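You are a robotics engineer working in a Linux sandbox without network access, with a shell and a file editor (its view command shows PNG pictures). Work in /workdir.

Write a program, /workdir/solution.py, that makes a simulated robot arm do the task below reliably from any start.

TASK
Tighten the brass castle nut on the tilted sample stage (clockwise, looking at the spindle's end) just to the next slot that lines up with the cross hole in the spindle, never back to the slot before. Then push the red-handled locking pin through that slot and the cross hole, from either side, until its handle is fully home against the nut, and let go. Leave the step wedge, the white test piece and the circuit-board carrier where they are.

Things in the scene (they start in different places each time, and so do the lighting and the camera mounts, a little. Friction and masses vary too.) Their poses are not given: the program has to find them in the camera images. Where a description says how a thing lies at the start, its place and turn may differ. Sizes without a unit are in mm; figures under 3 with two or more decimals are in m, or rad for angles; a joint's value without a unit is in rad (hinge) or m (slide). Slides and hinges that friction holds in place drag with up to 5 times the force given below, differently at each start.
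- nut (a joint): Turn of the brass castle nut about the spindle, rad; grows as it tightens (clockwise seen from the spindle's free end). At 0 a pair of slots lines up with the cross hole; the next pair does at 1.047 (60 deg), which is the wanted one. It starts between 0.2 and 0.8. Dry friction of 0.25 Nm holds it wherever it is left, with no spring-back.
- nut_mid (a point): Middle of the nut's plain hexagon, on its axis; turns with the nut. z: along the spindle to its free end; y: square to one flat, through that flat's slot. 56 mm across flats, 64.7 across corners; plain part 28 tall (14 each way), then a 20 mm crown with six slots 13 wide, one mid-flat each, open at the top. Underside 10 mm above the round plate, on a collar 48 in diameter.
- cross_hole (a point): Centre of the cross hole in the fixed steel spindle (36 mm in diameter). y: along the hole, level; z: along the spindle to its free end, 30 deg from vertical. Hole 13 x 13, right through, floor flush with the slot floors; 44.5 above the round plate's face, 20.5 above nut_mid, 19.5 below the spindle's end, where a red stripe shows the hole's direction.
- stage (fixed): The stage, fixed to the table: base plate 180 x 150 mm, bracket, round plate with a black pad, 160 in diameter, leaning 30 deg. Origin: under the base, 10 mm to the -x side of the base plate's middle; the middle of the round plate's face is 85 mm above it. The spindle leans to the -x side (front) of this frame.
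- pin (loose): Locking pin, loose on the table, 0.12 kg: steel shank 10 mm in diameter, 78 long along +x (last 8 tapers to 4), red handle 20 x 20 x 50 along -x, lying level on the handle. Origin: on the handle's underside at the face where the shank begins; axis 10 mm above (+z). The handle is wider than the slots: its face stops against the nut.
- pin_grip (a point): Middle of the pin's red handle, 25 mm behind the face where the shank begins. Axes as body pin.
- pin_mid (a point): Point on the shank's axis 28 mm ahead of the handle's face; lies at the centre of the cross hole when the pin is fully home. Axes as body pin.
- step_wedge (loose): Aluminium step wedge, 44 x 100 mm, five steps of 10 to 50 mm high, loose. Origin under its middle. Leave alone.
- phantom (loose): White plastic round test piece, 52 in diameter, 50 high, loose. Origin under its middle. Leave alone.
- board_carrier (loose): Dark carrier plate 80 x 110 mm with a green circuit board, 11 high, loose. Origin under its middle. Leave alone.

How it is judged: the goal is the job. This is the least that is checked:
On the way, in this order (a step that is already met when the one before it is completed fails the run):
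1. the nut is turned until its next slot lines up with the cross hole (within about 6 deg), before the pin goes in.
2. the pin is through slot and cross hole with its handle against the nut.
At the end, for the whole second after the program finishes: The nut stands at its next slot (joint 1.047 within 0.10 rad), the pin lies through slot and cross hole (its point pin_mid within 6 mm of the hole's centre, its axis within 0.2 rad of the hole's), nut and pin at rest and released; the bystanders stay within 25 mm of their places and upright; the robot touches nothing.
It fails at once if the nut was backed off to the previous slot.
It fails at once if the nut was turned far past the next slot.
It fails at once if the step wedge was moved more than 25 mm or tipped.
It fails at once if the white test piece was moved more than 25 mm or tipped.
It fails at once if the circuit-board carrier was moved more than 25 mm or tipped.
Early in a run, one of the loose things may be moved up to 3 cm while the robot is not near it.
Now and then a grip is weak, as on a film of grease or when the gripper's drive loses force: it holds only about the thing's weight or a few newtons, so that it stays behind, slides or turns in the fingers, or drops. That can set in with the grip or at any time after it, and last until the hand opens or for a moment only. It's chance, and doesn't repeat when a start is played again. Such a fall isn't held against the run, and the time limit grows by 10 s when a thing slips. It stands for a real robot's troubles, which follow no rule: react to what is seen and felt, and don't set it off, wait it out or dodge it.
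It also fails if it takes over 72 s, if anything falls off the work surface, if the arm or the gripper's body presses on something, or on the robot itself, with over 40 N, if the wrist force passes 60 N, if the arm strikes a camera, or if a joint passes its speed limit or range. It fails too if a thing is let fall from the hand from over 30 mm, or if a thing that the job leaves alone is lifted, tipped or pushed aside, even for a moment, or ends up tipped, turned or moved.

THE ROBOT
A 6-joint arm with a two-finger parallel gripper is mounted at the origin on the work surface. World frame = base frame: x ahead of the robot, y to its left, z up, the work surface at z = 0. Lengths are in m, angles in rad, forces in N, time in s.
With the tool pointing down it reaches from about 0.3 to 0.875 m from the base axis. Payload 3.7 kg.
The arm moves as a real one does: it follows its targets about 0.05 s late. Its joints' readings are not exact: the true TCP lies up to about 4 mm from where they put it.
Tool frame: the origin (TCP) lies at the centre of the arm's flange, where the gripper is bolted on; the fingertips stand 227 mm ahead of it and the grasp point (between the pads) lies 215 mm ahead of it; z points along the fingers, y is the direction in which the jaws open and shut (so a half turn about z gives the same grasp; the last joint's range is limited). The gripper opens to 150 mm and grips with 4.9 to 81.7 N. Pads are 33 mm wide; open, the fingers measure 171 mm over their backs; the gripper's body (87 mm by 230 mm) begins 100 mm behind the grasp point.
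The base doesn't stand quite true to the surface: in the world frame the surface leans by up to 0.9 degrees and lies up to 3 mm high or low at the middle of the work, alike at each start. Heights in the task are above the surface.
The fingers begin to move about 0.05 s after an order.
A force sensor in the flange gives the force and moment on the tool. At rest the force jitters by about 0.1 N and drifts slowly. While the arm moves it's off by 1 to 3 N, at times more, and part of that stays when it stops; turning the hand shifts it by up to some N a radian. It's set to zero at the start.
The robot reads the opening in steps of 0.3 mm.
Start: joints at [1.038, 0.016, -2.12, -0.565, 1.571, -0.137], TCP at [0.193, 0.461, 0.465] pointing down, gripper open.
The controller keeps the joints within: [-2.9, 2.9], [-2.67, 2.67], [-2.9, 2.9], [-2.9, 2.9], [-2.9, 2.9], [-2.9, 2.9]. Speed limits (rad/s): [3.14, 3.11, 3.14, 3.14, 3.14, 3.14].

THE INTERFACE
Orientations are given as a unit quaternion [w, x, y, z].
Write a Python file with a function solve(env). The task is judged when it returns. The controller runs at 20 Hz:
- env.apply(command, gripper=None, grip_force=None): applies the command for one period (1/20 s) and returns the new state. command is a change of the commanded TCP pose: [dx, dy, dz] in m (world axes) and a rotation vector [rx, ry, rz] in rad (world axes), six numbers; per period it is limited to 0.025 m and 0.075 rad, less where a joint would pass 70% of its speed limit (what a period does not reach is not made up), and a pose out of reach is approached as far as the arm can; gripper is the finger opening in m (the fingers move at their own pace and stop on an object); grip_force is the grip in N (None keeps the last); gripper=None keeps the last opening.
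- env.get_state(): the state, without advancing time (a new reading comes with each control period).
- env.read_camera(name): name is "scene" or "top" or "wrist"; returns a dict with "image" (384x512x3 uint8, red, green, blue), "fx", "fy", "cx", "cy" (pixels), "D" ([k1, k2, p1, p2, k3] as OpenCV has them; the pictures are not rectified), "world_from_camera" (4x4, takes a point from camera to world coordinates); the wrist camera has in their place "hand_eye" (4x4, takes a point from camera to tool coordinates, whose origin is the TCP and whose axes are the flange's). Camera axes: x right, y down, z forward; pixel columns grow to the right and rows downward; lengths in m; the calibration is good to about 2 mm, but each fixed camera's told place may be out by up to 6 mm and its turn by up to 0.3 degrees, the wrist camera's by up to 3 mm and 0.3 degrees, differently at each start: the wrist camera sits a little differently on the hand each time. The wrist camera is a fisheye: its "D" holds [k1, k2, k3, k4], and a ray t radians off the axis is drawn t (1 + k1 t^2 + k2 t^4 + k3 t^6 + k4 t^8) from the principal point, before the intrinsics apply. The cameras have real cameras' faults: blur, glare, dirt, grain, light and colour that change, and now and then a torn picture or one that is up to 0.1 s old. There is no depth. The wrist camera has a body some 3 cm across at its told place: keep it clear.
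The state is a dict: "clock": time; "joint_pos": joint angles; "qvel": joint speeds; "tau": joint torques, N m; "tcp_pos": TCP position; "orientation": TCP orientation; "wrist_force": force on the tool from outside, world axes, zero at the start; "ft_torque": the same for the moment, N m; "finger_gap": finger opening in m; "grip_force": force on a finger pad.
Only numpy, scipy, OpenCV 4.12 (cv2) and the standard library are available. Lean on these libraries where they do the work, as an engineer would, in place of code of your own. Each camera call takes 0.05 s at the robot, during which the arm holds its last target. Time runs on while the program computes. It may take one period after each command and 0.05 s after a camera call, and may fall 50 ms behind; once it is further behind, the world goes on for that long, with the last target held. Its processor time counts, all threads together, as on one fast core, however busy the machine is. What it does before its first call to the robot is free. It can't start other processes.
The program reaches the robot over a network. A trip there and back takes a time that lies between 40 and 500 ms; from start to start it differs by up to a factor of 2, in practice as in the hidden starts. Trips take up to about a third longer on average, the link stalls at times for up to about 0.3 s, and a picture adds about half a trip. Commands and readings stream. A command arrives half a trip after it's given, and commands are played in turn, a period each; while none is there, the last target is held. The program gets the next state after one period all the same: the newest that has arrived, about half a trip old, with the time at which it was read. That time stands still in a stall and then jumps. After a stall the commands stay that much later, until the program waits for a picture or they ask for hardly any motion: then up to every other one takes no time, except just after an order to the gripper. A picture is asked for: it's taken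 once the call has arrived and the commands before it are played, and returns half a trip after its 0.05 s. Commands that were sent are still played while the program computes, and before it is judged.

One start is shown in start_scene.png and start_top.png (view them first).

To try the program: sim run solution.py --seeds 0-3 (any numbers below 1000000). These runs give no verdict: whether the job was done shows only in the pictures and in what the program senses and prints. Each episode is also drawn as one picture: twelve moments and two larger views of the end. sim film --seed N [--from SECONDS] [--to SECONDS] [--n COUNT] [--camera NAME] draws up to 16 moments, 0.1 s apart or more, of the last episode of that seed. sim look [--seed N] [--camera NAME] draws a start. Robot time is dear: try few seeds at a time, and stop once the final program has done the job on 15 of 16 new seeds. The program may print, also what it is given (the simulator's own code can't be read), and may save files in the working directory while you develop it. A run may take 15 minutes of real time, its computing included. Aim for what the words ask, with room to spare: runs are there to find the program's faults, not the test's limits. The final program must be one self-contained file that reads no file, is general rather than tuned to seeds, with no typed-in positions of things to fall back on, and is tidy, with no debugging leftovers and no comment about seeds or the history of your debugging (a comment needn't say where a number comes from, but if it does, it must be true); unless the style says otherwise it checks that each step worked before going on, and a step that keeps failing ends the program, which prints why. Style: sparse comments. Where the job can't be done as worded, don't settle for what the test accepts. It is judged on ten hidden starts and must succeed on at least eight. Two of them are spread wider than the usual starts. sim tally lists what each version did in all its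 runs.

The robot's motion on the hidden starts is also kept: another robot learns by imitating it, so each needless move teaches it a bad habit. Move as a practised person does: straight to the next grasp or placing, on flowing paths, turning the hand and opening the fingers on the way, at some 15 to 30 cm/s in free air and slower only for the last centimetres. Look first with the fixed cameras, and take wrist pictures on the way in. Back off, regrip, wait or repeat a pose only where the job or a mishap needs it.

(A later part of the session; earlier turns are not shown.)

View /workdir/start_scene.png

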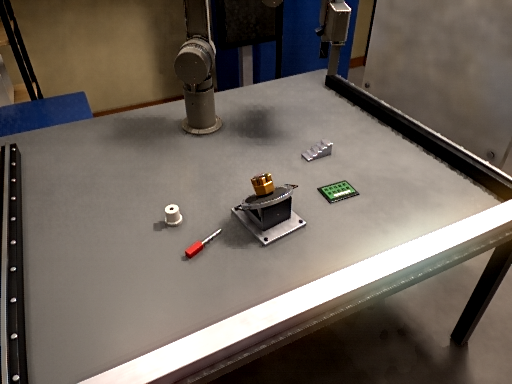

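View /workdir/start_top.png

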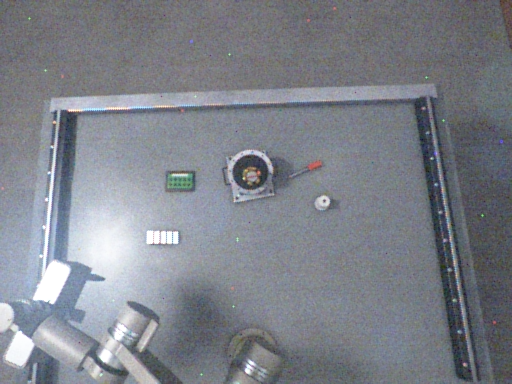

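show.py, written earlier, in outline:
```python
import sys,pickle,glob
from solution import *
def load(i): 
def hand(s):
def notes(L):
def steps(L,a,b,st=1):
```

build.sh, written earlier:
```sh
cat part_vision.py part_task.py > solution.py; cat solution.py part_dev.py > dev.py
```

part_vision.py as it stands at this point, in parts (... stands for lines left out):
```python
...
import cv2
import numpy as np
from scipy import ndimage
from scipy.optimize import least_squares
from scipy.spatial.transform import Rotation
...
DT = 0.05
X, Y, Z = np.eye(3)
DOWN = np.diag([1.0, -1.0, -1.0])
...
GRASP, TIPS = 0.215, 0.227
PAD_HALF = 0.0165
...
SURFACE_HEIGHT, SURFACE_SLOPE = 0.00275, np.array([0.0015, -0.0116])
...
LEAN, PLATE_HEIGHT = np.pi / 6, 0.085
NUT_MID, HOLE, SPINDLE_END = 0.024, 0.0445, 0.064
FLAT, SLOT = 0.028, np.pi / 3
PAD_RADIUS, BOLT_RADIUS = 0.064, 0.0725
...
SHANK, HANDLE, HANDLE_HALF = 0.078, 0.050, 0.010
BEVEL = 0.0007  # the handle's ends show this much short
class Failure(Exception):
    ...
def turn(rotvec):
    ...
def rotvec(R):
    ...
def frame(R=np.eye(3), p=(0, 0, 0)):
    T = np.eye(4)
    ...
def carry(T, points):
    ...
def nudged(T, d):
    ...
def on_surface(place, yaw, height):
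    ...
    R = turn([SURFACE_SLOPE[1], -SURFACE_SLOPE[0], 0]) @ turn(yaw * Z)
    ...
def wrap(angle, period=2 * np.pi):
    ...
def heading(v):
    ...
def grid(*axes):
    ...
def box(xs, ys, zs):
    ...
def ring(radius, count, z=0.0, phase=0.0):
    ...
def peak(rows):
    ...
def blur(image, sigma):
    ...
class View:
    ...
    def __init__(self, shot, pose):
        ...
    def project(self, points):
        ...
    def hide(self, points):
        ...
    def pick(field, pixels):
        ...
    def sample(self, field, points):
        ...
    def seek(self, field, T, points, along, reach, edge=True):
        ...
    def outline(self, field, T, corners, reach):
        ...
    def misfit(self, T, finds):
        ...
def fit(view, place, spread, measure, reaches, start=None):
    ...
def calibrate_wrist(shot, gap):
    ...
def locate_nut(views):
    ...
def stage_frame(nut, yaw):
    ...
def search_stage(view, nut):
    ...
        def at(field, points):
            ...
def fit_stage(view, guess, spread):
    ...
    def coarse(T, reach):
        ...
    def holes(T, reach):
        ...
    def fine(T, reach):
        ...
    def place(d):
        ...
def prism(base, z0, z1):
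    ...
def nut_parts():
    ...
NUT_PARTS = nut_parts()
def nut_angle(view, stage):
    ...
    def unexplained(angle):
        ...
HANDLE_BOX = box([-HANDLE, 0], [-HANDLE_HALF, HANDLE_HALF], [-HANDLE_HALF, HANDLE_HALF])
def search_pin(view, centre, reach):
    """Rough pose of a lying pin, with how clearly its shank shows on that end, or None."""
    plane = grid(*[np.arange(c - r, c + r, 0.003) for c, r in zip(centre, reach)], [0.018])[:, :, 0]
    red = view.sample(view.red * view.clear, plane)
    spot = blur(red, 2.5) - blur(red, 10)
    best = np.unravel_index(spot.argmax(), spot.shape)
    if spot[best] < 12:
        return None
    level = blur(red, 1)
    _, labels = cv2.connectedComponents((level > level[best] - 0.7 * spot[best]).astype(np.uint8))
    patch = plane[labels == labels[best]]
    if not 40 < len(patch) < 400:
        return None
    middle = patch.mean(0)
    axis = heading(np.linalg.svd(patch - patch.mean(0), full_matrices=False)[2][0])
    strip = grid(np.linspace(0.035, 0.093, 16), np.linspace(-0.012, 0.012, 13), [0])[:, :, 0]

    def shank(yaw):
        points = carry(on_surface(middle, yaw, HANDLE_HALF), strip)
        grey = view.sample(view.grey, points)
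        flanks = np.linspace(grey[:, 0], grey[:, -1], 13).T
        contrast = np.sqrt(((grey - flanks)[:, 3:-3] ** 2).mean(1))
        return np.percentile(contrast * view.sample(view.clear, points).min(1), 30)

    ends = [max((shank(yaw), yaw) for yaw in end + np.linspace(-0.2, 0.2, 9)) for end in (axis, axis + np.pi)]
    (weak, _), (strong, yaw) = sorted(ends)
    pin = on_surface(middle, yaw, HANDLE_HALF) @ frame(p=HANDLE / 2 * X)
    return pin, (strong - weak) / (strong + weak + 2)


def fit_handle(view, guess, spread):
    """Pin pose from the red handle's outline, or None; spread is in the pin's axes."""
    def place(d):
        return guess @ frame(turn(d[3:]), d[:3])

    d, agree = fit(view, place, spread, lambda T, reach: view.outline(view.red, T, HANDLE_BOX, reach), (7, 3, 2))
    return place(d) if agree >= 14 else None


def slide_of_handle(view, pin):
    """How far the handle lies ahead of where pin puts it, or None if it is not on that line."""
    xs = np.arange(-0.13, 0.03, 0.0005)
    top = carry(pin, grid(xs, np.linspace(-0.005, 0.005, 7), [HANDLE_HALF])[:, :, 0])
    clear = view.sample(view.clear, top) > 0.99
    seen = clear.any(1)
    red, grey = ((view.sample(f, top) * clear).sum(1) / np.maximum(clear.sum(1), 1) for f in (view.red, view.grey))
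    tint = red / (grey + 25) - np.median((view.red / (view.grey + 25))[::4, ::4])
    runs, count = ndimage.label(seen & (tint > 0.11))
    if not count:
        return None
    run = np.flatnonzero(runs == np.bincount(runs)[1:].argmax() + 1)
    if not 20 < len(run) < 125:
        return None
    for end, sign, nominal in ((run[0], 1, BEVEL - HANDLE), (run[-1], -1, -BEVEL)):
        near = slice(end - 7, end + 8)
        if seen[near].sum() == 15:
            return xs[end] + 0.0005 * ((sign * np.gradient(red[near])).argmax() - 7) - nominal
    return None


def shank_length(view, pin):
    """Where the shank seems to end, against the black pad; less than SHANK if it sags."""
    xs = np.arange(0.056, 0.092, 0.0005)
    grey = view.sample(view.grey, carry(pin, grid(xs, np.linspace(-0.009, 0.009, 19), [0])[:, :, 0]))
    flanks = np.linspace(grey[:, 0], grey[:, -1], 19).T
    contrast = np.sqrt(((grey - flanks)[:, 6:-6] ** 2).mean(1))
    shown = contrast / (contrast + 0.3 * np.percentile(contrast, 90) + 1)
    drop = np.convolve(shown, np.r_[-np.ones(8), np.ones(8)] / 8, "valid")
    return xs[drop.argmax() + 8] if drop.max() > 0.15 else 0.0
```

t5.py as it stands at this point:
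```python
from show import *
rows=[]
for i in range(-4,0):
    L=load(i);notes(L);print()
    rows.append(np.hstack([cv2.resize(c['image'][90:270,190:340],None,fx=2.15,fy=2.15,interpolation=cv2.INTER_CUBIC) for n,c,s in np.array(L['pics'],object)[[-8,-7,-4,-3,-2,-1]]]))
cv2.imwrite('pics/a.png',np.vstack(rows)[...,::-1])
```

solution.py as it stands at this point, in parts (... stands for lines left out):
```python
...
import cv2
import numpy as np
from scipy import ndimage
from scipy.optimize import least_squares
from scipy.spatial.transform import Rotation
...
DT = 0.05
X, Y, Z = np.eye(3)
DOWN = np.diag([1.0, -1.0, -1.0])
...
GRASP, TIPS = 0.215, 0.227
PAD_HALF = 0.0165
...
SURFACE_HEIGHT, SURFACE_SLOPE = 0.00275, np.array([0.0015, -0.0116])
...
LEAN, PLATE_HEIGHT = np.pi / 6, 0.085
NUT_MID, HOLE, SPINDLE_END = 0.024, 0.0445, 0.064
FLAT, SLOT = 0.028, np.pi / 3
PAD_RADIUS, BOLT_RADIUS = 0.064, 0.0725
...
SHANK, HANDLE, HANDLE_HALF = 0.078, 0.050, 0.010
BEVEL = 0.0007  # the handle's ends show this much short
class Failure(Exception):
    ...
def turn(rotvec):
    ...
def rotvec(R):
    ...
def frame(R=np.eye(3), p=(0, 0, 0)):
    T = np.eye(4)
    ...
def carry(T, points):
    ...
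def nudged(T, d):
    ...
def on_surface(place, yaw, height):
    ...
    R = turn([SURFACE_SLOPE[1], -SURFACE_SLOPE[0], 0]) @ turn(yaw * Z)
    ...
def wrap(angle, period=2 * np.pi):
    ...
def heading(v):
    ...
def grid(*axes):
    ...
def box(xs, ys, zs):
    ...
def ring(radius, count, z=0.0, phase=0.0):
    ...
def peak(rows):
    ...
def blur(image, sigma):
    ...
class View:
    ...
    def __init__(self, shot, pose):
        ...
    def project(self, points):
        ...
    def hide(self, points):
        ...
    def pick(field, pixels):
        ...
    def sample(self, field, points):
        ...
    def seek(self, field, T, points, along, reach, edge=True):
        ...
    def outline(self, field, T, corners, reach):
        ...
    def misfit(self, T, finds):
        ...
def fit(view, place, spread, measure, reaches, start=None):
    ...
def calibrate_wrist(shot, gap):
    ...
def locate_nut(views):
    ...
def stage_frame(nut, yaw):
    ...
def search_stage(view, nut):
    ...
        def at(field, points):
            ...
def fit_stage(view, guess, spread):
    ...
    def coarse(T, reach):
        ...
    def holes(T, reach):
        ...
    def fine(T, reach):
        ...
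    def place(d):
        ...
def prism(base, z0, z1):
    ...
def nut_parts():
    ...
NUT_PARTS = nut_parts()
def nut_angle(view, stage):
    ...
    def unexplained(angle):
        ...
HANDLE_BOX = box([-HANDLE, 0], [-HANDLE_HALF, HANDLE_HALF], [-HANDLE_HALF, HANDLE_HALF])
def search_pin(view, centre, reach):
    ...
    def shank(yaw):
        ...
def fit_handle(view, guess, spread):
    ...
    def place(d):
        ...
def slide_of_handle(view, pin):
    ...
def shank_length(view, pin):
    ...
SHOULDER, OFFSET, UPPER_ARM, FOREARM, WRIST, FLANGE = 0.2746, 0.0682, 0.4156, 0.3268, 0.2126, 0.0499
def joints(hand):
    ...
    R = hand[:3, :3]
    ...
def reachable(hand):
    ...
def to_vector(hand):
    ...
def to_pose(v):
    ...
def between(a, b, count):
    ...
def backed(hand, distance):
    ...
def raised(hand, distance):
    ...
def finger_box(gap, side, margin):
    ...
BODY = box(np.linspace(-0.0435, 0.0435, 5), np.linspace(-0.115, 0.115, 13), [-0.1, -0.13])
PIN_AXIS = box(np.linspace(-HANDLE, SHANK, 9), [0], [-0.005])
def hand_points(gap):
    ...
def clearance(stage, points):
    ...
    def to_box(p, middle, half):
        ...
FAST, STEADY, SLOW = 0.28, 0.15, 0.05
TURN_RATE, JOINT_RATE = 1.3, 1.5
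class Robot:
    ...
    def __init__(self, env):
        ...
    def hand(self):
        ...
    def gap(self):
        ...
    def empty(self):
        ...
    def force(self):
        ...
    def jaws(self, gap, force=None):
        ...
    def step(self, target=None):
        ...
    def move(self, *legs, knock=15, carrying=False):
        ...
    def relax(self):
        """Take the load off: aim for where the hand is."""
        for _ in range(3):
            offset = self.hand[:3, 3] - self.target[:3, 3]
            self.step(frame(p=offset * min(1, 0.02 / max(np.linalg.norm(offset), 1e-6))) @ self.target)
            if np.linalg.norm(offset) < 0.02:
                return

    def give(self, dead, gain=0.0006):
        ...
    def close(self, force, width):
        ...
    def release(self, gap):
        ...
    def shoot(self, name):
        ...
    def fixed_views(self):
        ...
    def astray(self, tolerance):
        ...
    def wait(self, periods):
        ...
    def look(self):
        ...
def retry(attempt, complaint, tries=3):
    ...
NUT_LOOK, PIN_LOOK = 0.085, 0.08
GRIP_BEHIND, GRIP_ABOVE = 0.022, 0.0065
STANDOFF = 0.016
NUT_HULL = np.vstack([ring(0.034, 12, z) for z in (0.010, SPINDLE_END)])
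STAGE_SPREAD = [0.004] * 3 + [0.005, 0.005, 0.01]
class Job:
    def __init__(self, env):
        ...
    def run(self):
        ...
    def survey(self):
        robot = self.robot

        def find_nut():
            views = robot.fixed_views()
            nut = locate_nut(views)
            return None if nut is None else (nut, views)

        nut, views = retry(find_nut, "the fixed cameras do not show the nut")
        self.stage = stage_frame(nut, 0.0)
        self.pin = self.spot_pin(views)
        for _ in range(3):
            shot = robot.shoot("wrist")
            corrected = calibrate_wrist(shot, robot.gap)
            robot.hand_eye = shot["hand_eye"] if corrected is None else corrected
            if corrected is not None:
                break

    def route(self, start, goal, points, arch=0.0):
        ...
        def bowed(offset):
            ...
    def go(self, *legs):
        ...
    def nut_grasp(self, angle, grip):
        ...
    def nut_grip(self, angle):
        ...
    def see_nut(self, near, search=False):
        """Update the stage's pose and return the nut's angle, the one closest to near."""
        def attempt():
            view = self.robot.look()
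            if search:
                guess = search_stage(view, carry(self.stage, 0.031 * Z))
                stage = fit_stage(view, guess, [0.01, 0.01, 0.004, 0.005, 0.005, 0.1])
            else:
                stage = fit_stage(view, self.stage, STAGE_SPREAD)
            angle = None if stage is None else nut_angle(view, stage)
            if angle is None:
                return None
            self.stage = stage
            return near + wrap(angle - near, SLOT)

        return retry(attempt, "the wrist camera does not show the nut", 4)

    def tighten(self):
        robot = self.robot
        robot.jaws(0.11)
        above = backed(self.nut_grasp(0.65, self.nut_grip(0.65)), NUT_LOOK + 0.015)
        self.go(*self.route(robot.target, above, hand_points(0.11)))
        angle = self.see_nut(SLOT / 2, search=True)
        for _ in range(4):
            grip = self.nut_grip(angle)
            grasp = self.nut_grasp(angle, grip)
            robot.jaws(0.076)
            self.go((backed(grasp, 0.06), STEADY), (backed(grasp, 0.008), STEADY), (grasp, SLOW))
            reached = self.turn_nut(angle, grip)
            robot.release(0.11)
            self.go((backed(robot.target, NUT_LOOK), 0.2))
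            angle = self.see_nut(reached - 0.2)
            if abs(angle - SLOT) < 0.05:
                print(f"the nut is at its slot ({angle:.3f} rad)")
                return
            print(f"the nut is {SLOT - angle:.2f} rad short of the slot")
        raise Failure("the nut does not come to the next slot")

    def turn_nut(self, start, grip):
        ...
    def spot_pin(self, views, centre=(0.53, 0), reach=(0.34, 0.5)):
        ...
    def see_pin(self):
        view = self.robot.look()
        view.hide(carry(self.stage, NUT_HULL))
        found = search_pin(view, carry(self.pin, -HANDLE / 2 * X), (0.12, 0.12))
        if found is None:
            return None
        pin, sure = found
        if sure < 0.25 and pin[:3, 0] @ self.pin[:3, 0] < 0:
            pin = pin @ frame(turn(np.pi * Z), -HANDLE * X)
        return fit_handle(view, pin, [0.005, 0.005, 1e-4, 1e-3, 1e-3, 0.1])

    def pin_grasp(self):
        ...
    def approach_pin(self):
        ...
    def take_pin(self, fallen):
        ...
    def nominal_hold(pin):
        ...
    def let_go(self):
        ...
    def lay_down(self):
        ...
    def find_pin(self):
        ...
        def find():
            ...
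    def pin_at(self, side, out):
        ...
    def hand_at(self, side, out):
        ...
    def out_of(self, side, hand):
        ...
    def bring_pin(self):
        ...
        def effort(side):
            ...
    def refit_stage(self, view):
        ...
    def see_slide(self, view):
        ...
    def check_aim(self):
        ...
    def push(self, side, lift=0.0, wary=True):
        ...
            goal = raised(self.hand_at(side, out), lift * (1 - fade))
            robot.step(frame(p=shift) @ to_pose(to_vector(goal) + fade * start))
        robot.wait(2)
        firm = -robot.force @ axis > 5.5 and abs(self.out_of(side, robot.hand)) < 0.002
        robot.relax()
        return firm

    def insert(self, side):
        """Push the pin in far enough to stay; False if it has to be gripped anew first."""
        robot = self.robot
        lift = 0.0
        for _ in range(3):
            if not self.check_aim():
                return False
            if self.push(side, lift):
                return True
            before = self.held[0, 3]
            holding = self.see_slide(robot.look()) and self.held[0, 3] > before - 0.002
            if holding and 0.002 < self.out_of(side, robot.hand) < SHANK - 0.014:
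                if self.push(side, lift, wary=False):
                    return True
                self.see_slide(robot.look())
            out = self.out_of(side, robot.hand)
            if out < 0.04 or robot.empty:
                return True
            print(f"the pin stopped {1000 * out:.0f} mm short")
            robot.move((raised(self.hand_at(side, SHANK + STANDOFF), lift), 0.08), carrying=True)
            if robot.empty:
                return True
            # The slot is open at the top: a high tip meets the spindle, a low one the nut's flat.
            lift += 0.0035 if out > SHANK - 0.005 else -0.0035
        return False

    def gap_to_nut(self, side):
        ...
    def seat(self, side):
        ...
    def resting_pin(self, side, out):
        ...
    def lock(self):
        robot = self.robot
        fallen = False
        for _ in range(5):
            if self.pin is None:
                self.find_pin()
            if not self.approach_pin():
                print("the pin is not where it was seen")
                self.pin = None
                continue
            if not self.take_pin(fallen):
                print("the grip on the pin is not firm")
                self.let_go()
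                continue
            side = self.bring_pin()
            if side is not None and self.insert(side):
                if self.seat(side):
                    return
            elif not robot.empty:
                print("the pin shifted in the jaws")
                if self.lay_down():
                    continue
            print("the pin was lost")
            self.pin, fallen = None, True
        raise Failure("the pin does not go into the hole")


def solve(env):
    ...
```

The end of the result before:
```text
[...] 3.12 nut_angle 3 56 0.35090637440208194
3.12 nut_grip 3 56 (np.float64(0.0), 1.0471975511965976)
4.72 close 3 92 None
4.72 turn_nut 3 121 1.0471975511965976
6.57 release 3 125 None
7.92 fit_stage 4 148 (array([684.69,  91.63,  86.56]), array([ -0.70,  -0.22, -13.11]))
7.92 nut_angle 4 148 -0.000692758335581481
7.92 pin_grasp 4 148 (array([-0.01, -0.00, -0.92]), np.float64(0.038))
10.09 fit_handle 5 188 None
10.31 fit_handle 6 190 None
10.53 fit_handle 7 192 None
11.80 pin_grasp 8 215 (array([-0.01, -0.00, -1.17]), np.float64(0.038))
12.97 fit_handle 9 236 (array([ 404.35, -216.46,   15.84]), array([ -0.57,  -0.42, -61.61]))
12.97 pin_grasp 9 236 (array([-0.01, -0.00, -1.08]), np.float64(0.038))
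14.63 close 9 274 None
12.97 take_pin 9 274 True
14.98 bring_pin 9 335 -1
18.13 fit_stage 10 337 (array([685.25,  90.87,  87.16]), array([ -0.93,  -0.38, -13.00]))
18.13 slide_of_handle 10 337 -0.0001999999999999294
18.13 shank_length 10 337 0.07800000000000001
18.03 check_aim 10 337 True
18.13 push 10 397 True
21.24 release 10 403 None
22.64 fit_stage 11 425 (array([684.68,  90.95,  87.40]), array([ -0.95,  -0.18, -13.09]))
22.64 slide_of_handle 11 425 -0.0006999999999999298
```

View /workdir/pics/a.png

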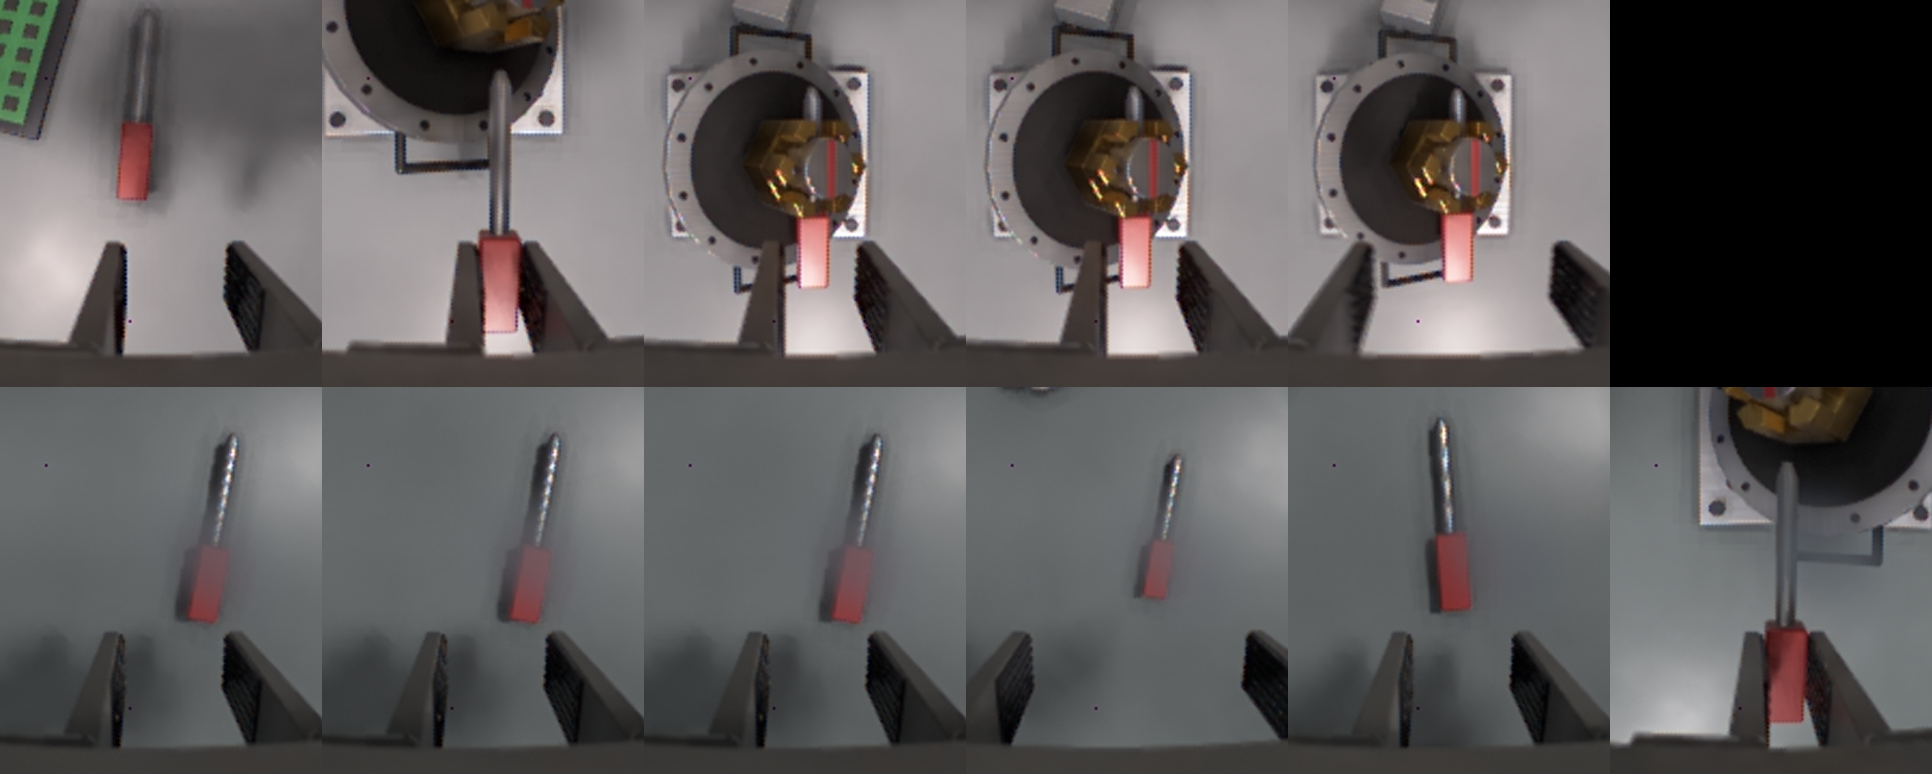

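```bash
cd /workdir; cat > t12.py <<'E'
from show import *
def W(L,k):
    c,s=L['pics'][k][1:];v=View(c,[m[4] for m in L['notes'] if m[0]=='look' and m[2]==k][0]);H=hand(s)
    for side in (-1,1): v.hide(carry(H,finger_box(s['finger_gap'],side,.001)))
    v.hide(carry(H,box([-.1,.017],[-.3,.3],[-.1])));return v,H
if __name__=='__main__':
    L=load(-2);v,H=W(L,7);j=Job.__new__(Job);j.stage=[m[4] for m in L['notes'] if m[0]=='fit_stage'][-1];pin=j.resting_pin(1,0)
    xs=np.arange(-.07,.005,.002);top=carry(pin,grid(xs,np.linspace(-.005,.005,7),[.01])[:,:,0])
    print(np.c_[xs*1e3,v.sample(v.rgb,top).mean(1),v.sample(v.red,top).mean(1)].round(0),np.median(v.red/(v.grey+25)))
    L=load(-1);v,H=W(L,5);T=[m[4] for m in L['notes'] if m[0]=='fit_handle'][-1]
    p=search_pin(v,T[:3,3],(.12,.12));print((np.linalg.inv(T)@p[0])[:3,3]*1e3,heading(p[0][:,0])-heading(T[:,0]))
    for g in(p[0],T):
        d,a=fit(v,lambda d:g@frame(turn(d[3:]),d[:3]),[.005,.005,1e-4,1e-3,1e-3,.1],lambda T,r:v.outline(v.red,T,HANDLE_BOX,r),(7,3,2));print(d*1e3,a,len(v.outline(v.red,g,HANDLE_BOX,3)))
    print(v.misfit(T,v.outline(v.red,T,HANDLE_BOX,3)))
E
python3 t12.py
```

```text
[[-70.00 214.00 202.00 202.00  12.00]
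 [-68.00 211.00 199.00 199.00  12.00]
 [-66.00 209.00 197.00 197.00  11.00]
 [-64.00 207.00 196.00 196.00  11.00]
 [-62.00 205.00 194.00 194.00  11.00]
 [-60.00 202.00 191.00 192.00  11.00]
 [-58.00 199.00 189.00 189.00  10.00]
 [-56.00 196.00 186.00 186.00  10.00]
 [-54.00 193.00 183.00 183.00  10.00]
 [-52.00 194.00 179.00 179.00  15.00]
 [-50.00 201.00 172.00 170.00  27.00]
 [-48.00 230.00 191.00 184.00  32.00]
 [-46.00 251.00 218.00 212.00  27.00]
 [-44.00 251.00 220.00 217.00  28.00]
 [-42.00 250.00 218.00 216.00  30.00]
 [-40.00 250.00 215.00 213.00  32.00]
 [-38.00 249.00 211.00 209.00  35.00]
 [-36.00 247.00 207.00 204.00  38.00]
 [-34.00 246.00 201.00 198.00  43.00]
 [-32.00 244.00 194.00 192.00  48.00]
 [-30.00 242.00 187.00 185.00  52.00]
 [-28.00 240.00 182.00 180.00  56.00]
 [-26.00 238.00 176.00 174.00  60.00]
 [-24.00 236.00 171.00 169.00  63.00]
 [-22.00 234.00 166.00 164.00  66.00]
 [-20.00 233.00 161.00 159.00  69.00]
 [-18.00 231.00 157.00 155.00  72.00]
 [-16.00 230.00 153.00 151.00  75.00]
 [-14.00 229.00 149.00 147.00  77.00]
 [-12.00 228.00 146.00 144.00  80.00]
 [-10.00 227.00 141.00 139.00  84.00]
 [ -8.00 223.00 134.00 132.00  86.00]
 [ -6.00 218.00 127.00 124.00  87.00]
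 [ -4.00 198.00 109.00 102.00  83.00]
 [ -2.00 139.00  68.00  58.00  62.00]
 [  0.00  93.00  51.00  36.00  26.00]
 [  2.00  79.00  53.00  33.00   7.00]
 [  4.00  75.00  53.00  32.00   1.00]] 0.027427461
[-12.92   0.94   0.02] 0.055559843179081136
[-0.02 -0.71 -0.00 -0.08 -0.01 13.87] 7 31
[ -0.48  -0.63  -0.02  -0.06   0.06 -24.14] 28 46
[-0.45 -0.52 -0.42 -0.06 -0.01  0.02 -0.00 -0.46 -0.43 -0.37 -0.55 -0.66 -0.47 -0.24 -0.06 -0.20 -0.32 -0.59 -0.77 -0.56 -0.11  0.07 -0.02 -0.25 -0.27 -0.38 -0.20 -0.14 -1.31 -1.57 -1.32 -0.91 -0.58
 -0.83 -3.41 -2.49 -2.48 -2.83 -2.83 -2.67 -2.51 -2.45 -2.57 -2.86 -3.02 -2.30]
```

```bash
cd /workdir; python3 - <<'E'
s=open('part_vision.py').read()
def rep(a,b):
    global s
    assert s.count(a)==1,a
    s=s.replace(a,b)
rep("""    _, labels = cv2.connectedComponents((level > level[best] - 0.7 * spot[best]).astype(np.uint8))
""","""    floor = np.median(level[tuple(slice(max(i - 20, 0), i + 20) for i in best)])
    labels, _ = ndimage.label(level > floor + 0.35 * (level[best] - floor))
""")
a=s.index("def fit_handle");b=s.index("def slide_of_handle")
s=s[:a]+'''def fit_handle(view, guess):
    """Pose of the lying pin from the red handle's outline, or None."""
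    def place(d):
        return guess @ frame(turn(d[2] * Z), [d[0], d[1], 0])

    def measure(T, reach):
        return view.outline(view.red, T, HANDLE_BOX, reach)

    fits = [fit(view, place, [0.01, 0.005, 0.1], measure, (7, 3, 2), x * X) for x in (0, -0.008, 0.008)]
    d, agree = max(fits, key=lambda found: found[1])
    return place(d) if agree >= 12 else None


'''+s[b:]
a=s.index("    tint = red /");b=s.index("def shank_length")
s=s[:a]+'''    red -= (grey + 25) * np.median((view.red / (view.grey + 25))[::4, ::4])
    runs, count = ndimage.label(seen & (red > np.minimum(0.11 * (grey + 25), 15)))
    run = np.flatnonzero(runs == np.bincount(runs)[1:].argmax() + 1) if count else []
    if not 20 < len(run) < 125:
        return None
    # Glare can bleach either end, so only a sharp end counts.
    for end, sign, nominal in ((run[0], 1, BEVEL - HANDLE), (run[-1], -1, -BEVEL)):
        near = slice(end - 7, end + 8)
        if seen[near].sum() == 15:
            slope = sign * np.gradient(red[near])
            if slope.max() > 1.8:
                return xs[end] + 0.0005 * (slope.argmax() - 7) - nominal
    runs_under_nut = not seen[run[-1]:run[-1] + 8].all()
    return xs[run[-1]] + 0.003 if runs_under_nut else None


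'''+s[b:]
open('part_vision.py','w').write(s)
s=open('part_task.py').read()
rep("fit_handle(view, pin, [0.005, 0.005, 1e-4, 1e-3, 1e-3, 0.1])","fit_handle(view, pin)")
a=s.index("        def attempt():\n            view = self.robot.look()");b=s.index("    def tighten")
s=s[:a]+'''        robot = self.robot
        for aside in (0, 0, -0.025, -0.025):
            if aside:  # out from behind dirt or glare
                self.go((robot.target @ frame(p=aside * X), STEADY))
            view = robot.look()
            if search:
                guess = search_stage(view, carry(self.stage, 0.031 * Z))
                stage = fit_stage(view, guess, [0.01, 0.01, 0.004, 0.005, 0.005, 0.1])
            else:
                stage = fit_stage(view, self.stage, STAGE_SPREAD)
            angle = None if stage is None else nut_angle(view, stage)
            if angle is not None:
                self.stage = stage
                return near + wrap(angle - near, SLOT)
        raise Failure("the wrist camera does not show the nut")

'''+s[b:]
rep("""            robot.release(0.11)
""","""            square = abs(reached - SLOT) < 0.005 and abs(robot.gap - 2 * FLAT) < 0.001
            robot.release(0.11)
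""")
rep("if abs(angle - SLOT) < 0.05:","if abs(angle - SLOT) < (0.07 if square else 0.035):")
rep('''    def insert(self, side):
        """Push the pin in far enough to stay; False if it has to be gripped anew first."""''','''    def insert(self, side, by_feel):
        """Push the pin in far enough to stay; False if it has to be gripped anew first.

        With by_feel, a doubtful picture of the pin does not stop the first try."""''')
rep("""        for _ in range(3):
            if not self.check_aim():
                return False
""","""        for attempt in range(3):
            if not self.check_aim() and (robot.empty or attempt or not by_feel):
                return False
""")
rep("        fallen = False\n","        fallen = relaid = False\n")
rep("self.insert(side):","self.insert(side, by_feel=relaid):")
rep("""                if self.lay_down():
""","""                relaid = self.lay_down()
                if relaid:
""")
open('part_task.py','w').write(s)
E
sh build.sh; sed -i 's/fit_handle(v,p\[0\],[^)]*)/fit_handle(v,p[0])/; s/agree >= 14/agree >= 12/g' t11.py; python3 t11.py 1
cat > t13.py <<'E'
from t12 import *
import solution
for i in range(-15,0):
    L=load(i);N=L['notes'];o=[]
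    m=[m for m in N if m[0]=='fit_handle' and m[4] is not None][0];k=[q for q in N if q[0]=='fit_handle'][0][2]
    v,H=W(L,k);T=fit_handle(v,search_pin(v,m[4][:3,3],(.12,.12))[0]);print(i,(np.linalg.inv(m[4])@T)[:2,3]*1e3,'%.3f'%wrap(heading(T[:,0])-heading(m[4][:,0])),end=' ')
    sl=[m for m in N if m[0]=='slide_of_handle']
    if not sl: print();continue
    j=Job.__new__(Job);j.stage=[m[4] for m in N if m[0]=='fit_stage' and m[4] is not None][-1];side=[m[4] for m in N if m[0]=='bring_pin'][-1]
    v,H=W(L,sl[0][2]);v.hide(carry(j.stage,NUT_HULL));print(sl[0][4],slide_of_handle(v,H@frame(DOWN,[.022,0,.0065])),end=' | ')
    v,H=W(L,sl[-1][2]);v.hide(carry(j.stage,NUT_HULL*[.85,.85,1]));pin=j.resting_pin(side,0);print(sl[-1][4],slide_of_handle(v,pin),end=' bleached:')
    u=v.project(carry(pin,[-.05,0,.01]));yy,xx=np.indices(v.red.shape);v.red=(v.red*np.clip((np.hypot(xx-u[0],yy-u[1])-10)/40,0,1)).astype(np.float32);print(slide_of_handle(v,pin))
E
python3 t13.py | sed -E 's/([0-9]\.[0-9]{4})[0-9]+/\1/g'
```

```text
ik 0.00048782587658458
brass [ 6.84  7.82  8.7   9.97 10.18]
red [ 37.6   49.42  76.01  96.66 105.57]
patch [115. 127. 154. 218. 265.]
pads [44. 44. 44. 44. 44.]
nut_xy_err [ 5.66  6.94 10.58 15.36 19.36]
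bolts [14.  19.3 22.5 24.  24. ]
nut [0.4  0.42 0.45 0.6  0.7 ]
sure [0.38 0.71 0.84 0.91 0.97]
handle [18.  29.4 47.  57.8 59. ]
pin_yaw_err [0.01 0.03 0.13 0.17 0.18]
-15 [ 0.10 -0.08] 0.000 
-14 [0.28 0.75] 0.002 
-13 [0.00 0.04] 0.001 0.0003 0.0003 | -0.0011 -0.0011 bleached:0.0020
-12 [0.08 0.15] 0.008 0.0013 0.0013 | 0.0003 0.0003 bleached:0.0020
-11 [ 0.07 -0.00] -0.000 0.0008 0.0008 | -0.0001 -0.0001 bleached:0.0025
-10 [-0.01 -0.04] -0.001 0.0008 0.0008 | -0.0001 -0.0001 bleached:0.0025
-9 [ 0.00 -0.01] -0.001 -0.0031 -0.0026 | None None bleached:None
-8 [-0.00  0.01] 0.000 
-7 [ 0.03 -0.02] -0.000 0.0008 0.0003 | -0.0006 -0.0006 bleached:0.0020
-6 [ 0.01 -0.01] -0.000 -0.0026 -0.0026 | -0.0031 -0.0031 bleached:0.0015
-5 [ 0.02 -0.01] -0.000 0.0118 0.0168 | -0.0006 -0.0006 bleached:-0.0024
-4 [-0.01 -0.02] -0.000 0.0008 0.0008 | -0.0001 -0.0001 bleached:0.0020
-3 [ 0.01 -0.01] -0.001 0.0003 0.0003 | -0.0011 -0.0011 bleached:0.0020
-2 [-0.00  0.01] 0.001 -0.0001 -0.0001 | 0.0138 -0.0016 bleached:0.0020
-1 [-0.48 -0.26] -0.014 -0.0001 -0.0001 | -0.0006 -0.0006 bleached:0.0020
```

```bash
cd /workdir; sed -i 's/return xs\[run\[-1\]\] + 0.003 if/return xs[run[-1]] + 0.001 if/' part_vision.py; sh build.sh; sim run solution.py --seeds 200-215 | grep -v -E "printed|drawn" | sed 's/peaks (.*limit)//'
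```

```text
seed 200: ran (20.32 s, 0.15 s of it while the program computed)
  : {'wrist_N': 13.92, 'joint_speed': 0.48}
    the nut is at its slot (1.037 rad)
    the pin is home (seen 0.2 mm from the nut)
seed 201: ran (28.58 s, 0.12 s of it while the program computed)
  : {'wrist_N': 13.81, 'joint_speed': 0.3}
    the nut is at its slot (1.051 rad)
    the pin was lost
    the pin is home (seen -0.3 mm from the nut)
seed 202: ran (22.97 s, 0.17 s of it while the program computed)
  : {'wrist_N': 10.09, 'joint_speed': 0.36}
    the nut is at its slot (1.063 rad)
    the pin is home (seen 1.7 mm from the nut)
seed 203: ran (21.92 s, 0.13 s of it while the program computed)
  : {'wrist_N': 9.93, 'joint_speed': 0.37}
    the nut is at its slot (1.048 rad)
    the pin is home (seen -0.3 mm from the nut)
seed 204: ran (19.82 s, 0.07 s of it while the program computed)
  : {'wrist_N': 9.33, 'joint_speed': 0.36}
    the nut is at its slot (1.043 rad)
    the pin is home (seen -0.3 mm from the nut)
seed 205: ran (20.72 s, 0.14 s of it while the program computed)
  : {'wrist_N': 9.12, 'joint_speed': 0.3}
    the nut is at its slot (1.034 rad)
    the pin is home (seen 0.2 mm from the nut)
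seed 206: ran (20.65 s, 0.12 s of it while the program computed)
  : {'wrist_N': 11.09, 'joint_speed': 0.49}
    the nut is at its slot (1.054 rad)
    the pin is home (seen -0.3 mm from the nut)
seed 207: ran (20.51 s, 0.13 s of it while the program computed)
  : {'wrist_N': 9.49, 'joint_speed': 0.33}
    the nut is at its slot (1.045 rad)
    the pin is home (seen -0.3 mm from the nut)
seed 208: ran (22.45 s, 0.13 s of it while the program computed)
  : {'wrist_N': 9.11, 'joint_speed': 0.38}
    the nut is at its slot (1.037 rad)
    the pin is home (seen -0.3 mm from the nut)
seed 209: ran (20.94 s, 0.12 s of it while the program computed)
  : {'wrist_N': 8.41, 'joint_speed': 0.39}
    the nut is at its slot (1.045 rad)
    the pin is home (seen -0.8 mm from the nut)
seed 210: ran (20.03 s, 0.13 s of it while the program computed)
  : {'wrist_N': 11.93, 'joint_speed': 0.45}
    the nut is at its slot (1.047 rad)
    the pin is home (seen -0.3 mm from the nut)
seed 211: ran (21.62 s, 0.14 s of it while the program computed)
  : {'wrist_N': 12.27, 'joint_speed': 0.3}
    the nut is at its slot (1.050 rad)
    the pin is home (seen 0.7 mm from the nut)
seed 212: ran (19.92 s, 0.18 s of it while the program computed)
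  : {'wrist_N': 8.84, 'joint_speed': 0.44}
    the nut is at its slot (1.041 rad)
    the pin is home (seen 0.2 mm from the nut)
seed 213: ran (20.76 s, 0.16 s of it while the program computed)
  : {'wrist_N': 8.13, 'joint_speed': 0.43}
    the nut is at its slot (1.043 rad)
    the pin is home (seen 0.2 mm from the nut)
seed 214: ran (21.87 s, 0.15 s of it while the program computed)
  : {'wrist_N': 11.07, 'joint_speed': 0.33}
    the nut is at its slot (1.047 rad)
    the pin is home (seen 1.2 mm from the nut)
seed 215: ran (24.03 s, 0.22 s of it while the program computed)
  : {'wrist_N': 16.02, 'joint_speed': 0.48}
    the nut is at its slot (1.036 rad)
    the pin stopped 75 mm short
    the pin is home (seen 0.2 mm from the nut)
16 run
```

```bash
cd /workdir; python3 - <<'E'
import cv2,glob,numpy as np
t=[]
for s in range(200,216):
    im=cv2.imread(glob.glob(f'pics/film_*_{s}.png')[0])
    z=lambda a:cv2.resize(a,(int(a.shape[1]*225/a.shape[0]),225),interpolation=cv2.INTER_CUBIC)
    c=np.hstack([z(im[85:175,75:235]),z(im[535:625,975:1135]),z(im[835:945,255:350])]);cv2.putText(c,str(s),(4,20),0,.7,(0,255,255),2);t.append(c)
cv2.imwrite('pics/a.png',np.vstack([np.hstack(t[i:i+2]) for i in range(0,16,2)]))
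E
sim film --seed 215 --from 15.5 --to 21 --n 12 --camera scene; sim film --seed 201 --from 11 --to 19 --n 12 --camera scene
```

View /workdir/pics/a.png

```text
picture: /workdir/pics/part_2_215.png
picture: /workdir/pics/part_3_201.png
```

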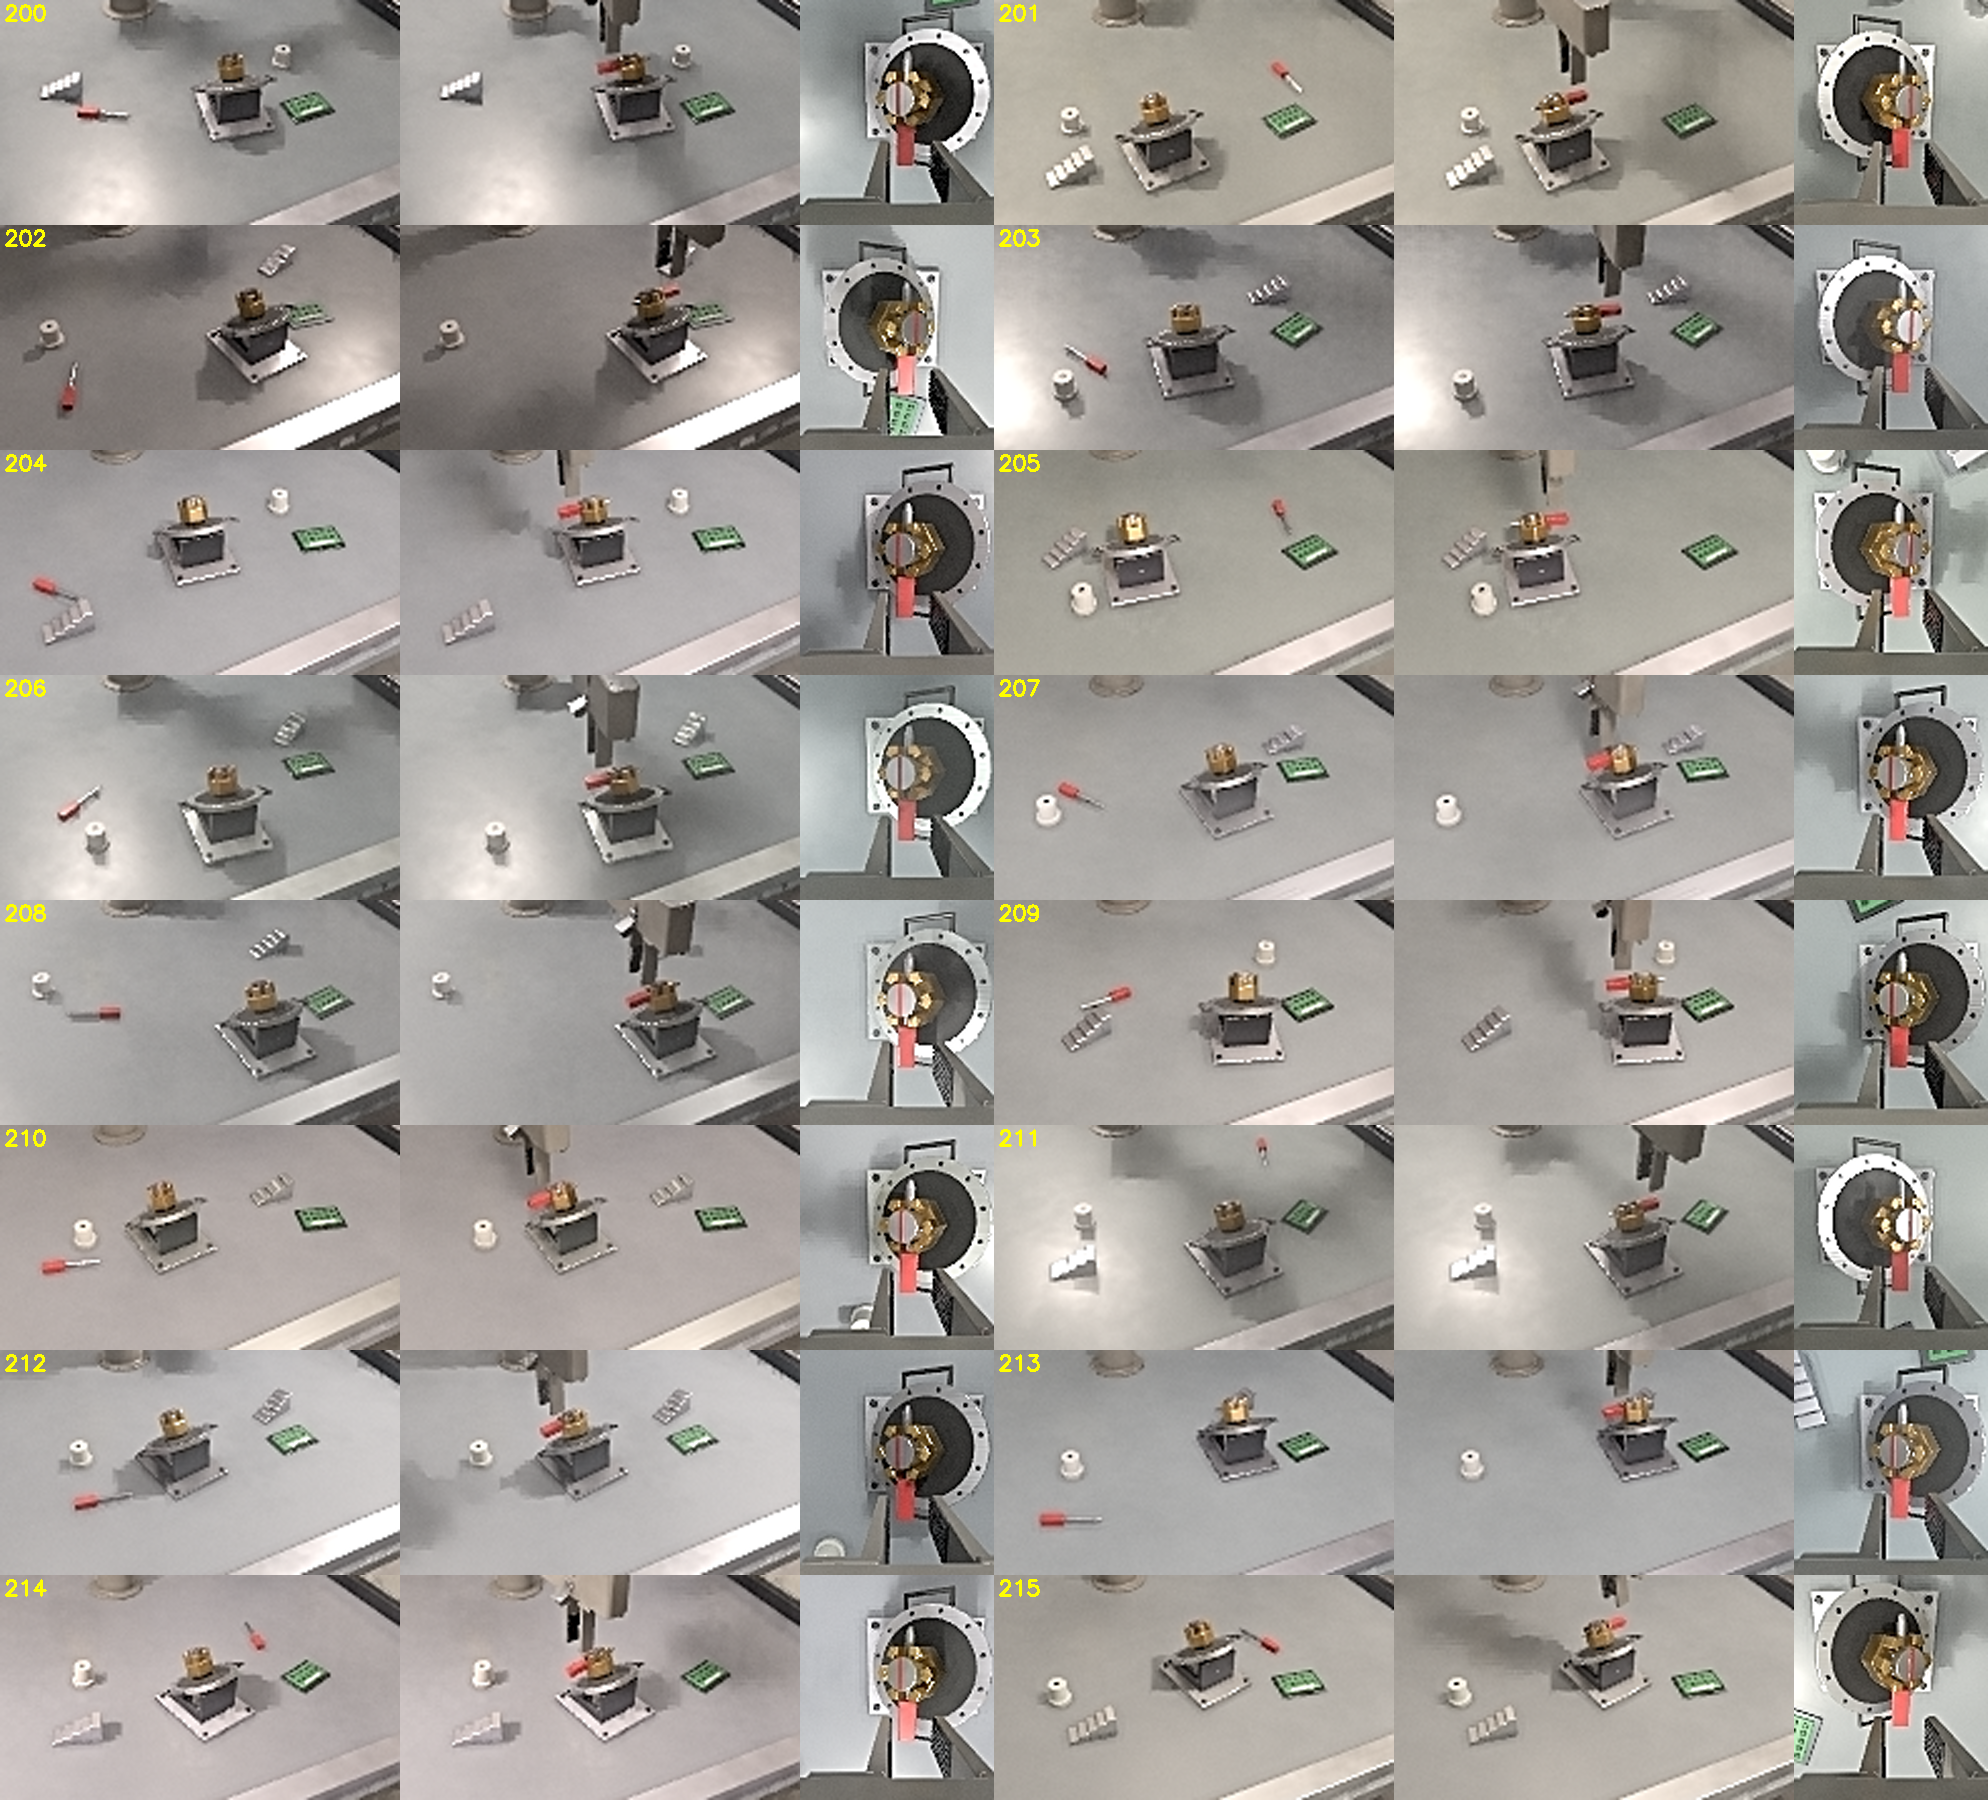

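View /workdir/pics/part_3_201.png

```bash
cd /workdir; sim run dev.py --seeds 215 | grep -v drawn; python3 sum.py 1; python3 show.py -1 | tail -22
```

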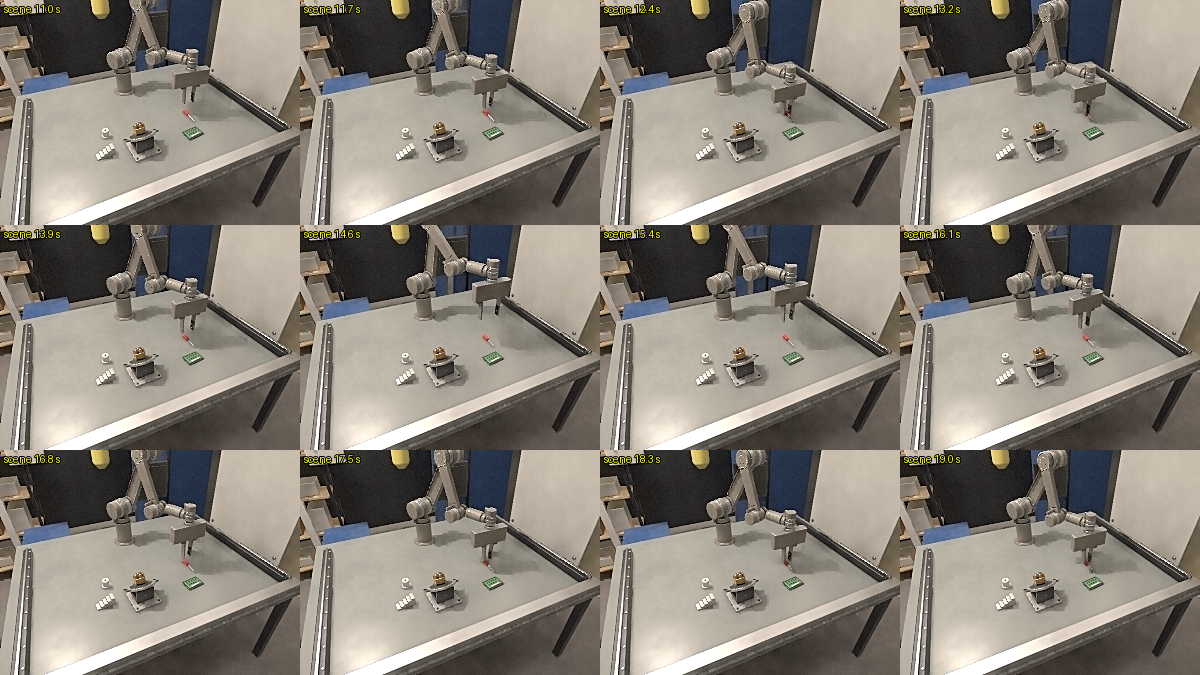

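```text
seed 215: ran (22.02 s, 0.23 s of it while the program computed)
  peaks (forces smoothed over 0.04 s; joint_speed as a share of its limit): {'wrist_N': 10.97, 'joint_speed': 0.48}
  printed:
    the nut is at its slot (1.036 rad)
    the pin is home (seen -0.3 mm from the nut)
    /workdir/data/r_1799214898_21826.pkl
1 run
21826.pkl T 20.5 stage [0.54 0.04] yaw 0.22 dz [-0.8, -1.3, -0.1] miss 1 nut [0.219, -0.012] grip [0.09 1.05] slide [1.8, 0.3] shank [78.5] push [True] side [1]
     push 3.1s Fmin [-1.27 -0.24 -0.98] Fmax [0.84 1.09 0.59] end -11.1
     q3 -2.75 q6 2.87 pingrasp [(array([ 0.49,  0.23,  0.10, -0.17, -2.56]), 0.048)] lag 1.1
2.96 fit_stage 3 51 (array([538.16,  38.34,  87.26]), array([-0.65,  0.23, 12.08]))
2.96 nut_angle 3 51 0.21912719170858946
2.96 nut_grip 3 51 (np.float64(0.08726646259971647), 1.0471975511965976)
4.79 close 3 91 None
4.79 turn_nut 3 123 1.0471975511965976
6.79 release 3 127 None
8.14 fit_stage 4 150 (array([537.92,  38.18,  86.81]), array([-0.66,  0.42, 12.08]))
8.14 nut_angle 4 150 -0.011544684594482386
8.14 pin_grasp 4 150 (array([-0.01, -0.00, -2.52]), np.float64(0.044))
11.27 fit_handle 5 208 (array([472.17, 225.68,  10.84]), array([  -0.04,   -0.95, -160.95]))
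11.27 pin_grasp 5 208 (array([ 0.10, -0.17, -2.56]), np.float64(0.048))
13.16 close 5 254 None
11.27 take_pin 5 254 True
13.80 bring_pin 5 298 1
16.10 fit_stage 6 300 None
16.10 slide_of_handle 6 300 0.0018000000000000724
16.10 shank_length 6 300 0.07850000000000001
16.01 check_aim 6 300 True
16.10 push 6 359 True
19.23 release 6 363 None
20.54 fit_stage 7 385 (array([538.68,  39.03,  87.99]), array([-0.55,  0.30, 12.14]))
20.54 slide_of_handle 7 385 0.00030000000000007104
```

```bash
cd /workdir; grep -n "#" solution.py | grep -v -- "# --"; grep -nE "open\(|pickle|seed|_LOG" solution.py; python3 - <<'E'
import ast,re
s=open('solution.py').read();t=ast.parse(s)
names={n.name for n in ast.walk(t) if isinstance(n,(ast.FunctionDef,ast.ClassDef))}|{n.id for n in ast.walk(t) if isinstance(n,ast.Name)}
print('used once:',[n for n in names if len(re.findall(r'\b'+n+r'\b',s))==1], len(s.splitlines()),'lines')
E
sim tally solution.py; mkdir -p devel; mv t*.py f_*.py probe*.py part_*.py dev.py lib0.py mont.py show.py sum.py *.sh data devel/; rm -rf __pycache__; ls
```

```text
14:# Hand, along the tool's z from the flange.
18:# The work surface in the base frame, calibrated by touch: height at the base, slope in x and y.
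21:# Stage frame: origin mid-plate, z along the spindle, y along the cross hole.
27:# Pin frame: origin on the axis at the handle's face, x along the shank.
29:BEVEL = 0.0007  # the handle's ends show this much short
387:    # Glare can bleach either end, so only a sharp end counts.
556:            self.bias = self.bias + 0.25 * self.force / max(1, load / 3)  # the sensor's zero wanders
619:                self.target = self.hand  # the controller drops what a joint's limit leaves undone
649:        self.pin = None  # where it was last seen lying
650:        self.held = None  # its pose in the hand
717:            if aside:  # out from behind dirt or glare
834:        last = (0.05, 0.018) if fallen else (0.008, 0.03)  # a fallen pin may lie on something
992:            # The slot is open at the top: a high tip meets the spindle, a low one the nut's flat.
used once: ['tuple', 'Exception', 'solve'] 1065 lines
versions 1-5: 21 runs
version 6, dev.py: 4 runs, on seeds 4-7; peak wrist force 13 N, highest fall 0 mm, largest shift of a thing to be left alone 0 mm
version 7, f_a.py: 1 runs, on seeds 8; peak wrist force 10 N, highest fall 46 mm, largest shift of a thing to be left alone 0 mm
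version 8, f_b.py: 1 runs, on seeds 9; peak wrist force 13 N, highest fall 88 mm, largest shift of a thing to be left alone 1 mm
version 9, f_c.py: 1 runs, on seeds 10; peak wrist force 14 N, highest fall 1 mm, largest shift of a thing to be left alone 0 mm
version 10, f_a.py: 1 runs, on seeds 9; peak wrist force 18 N, highest fall 1 mm, largest shift of a thing to be left alone 0 mm
version 11, f_b.py: 1 runs, on seeds 11; peak wrist force 15 N, highest fall 38 mm, largest shift of a thing to be left alone 0 mm
version 12, f_c.py: 1 runs, on seeds 12; peak wrist force 11 N, highest fall 90 mm, largest shift of a thing to be left alone 0 mm
version 13, f_a.py: 1 runs, on seeds 13; peak wrist force 12 N, highest fall 2 mm, largest shift of a thing to be left alone 0 mm
version 14, solution.py: 8 runs, on seeds 100-107; peak wrist force 15 N, highest fall 0 mm, largest shift of a thing to be left alone 0 mm
version 15, dev.py: 2 runs, on seeds 104,106; peak wrist force 12 N, highest fall 1 mm, largest shift of a thing to be left alone 0 mm
version 16, solution.py as it stands: 16 runs, on seeds 200-215; peak wrist force 16 N, highest fall 1 mm, largest shift of a thing to be left alone 0 mm
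version 17, dev.py: 1 runs, on seeds 215; peak wrist force 11 N, highest fall 0 mm, largest shift of a thing to be left alone 0 mm
devel
pics
solution.py
start_scene.png
start_top.png
```

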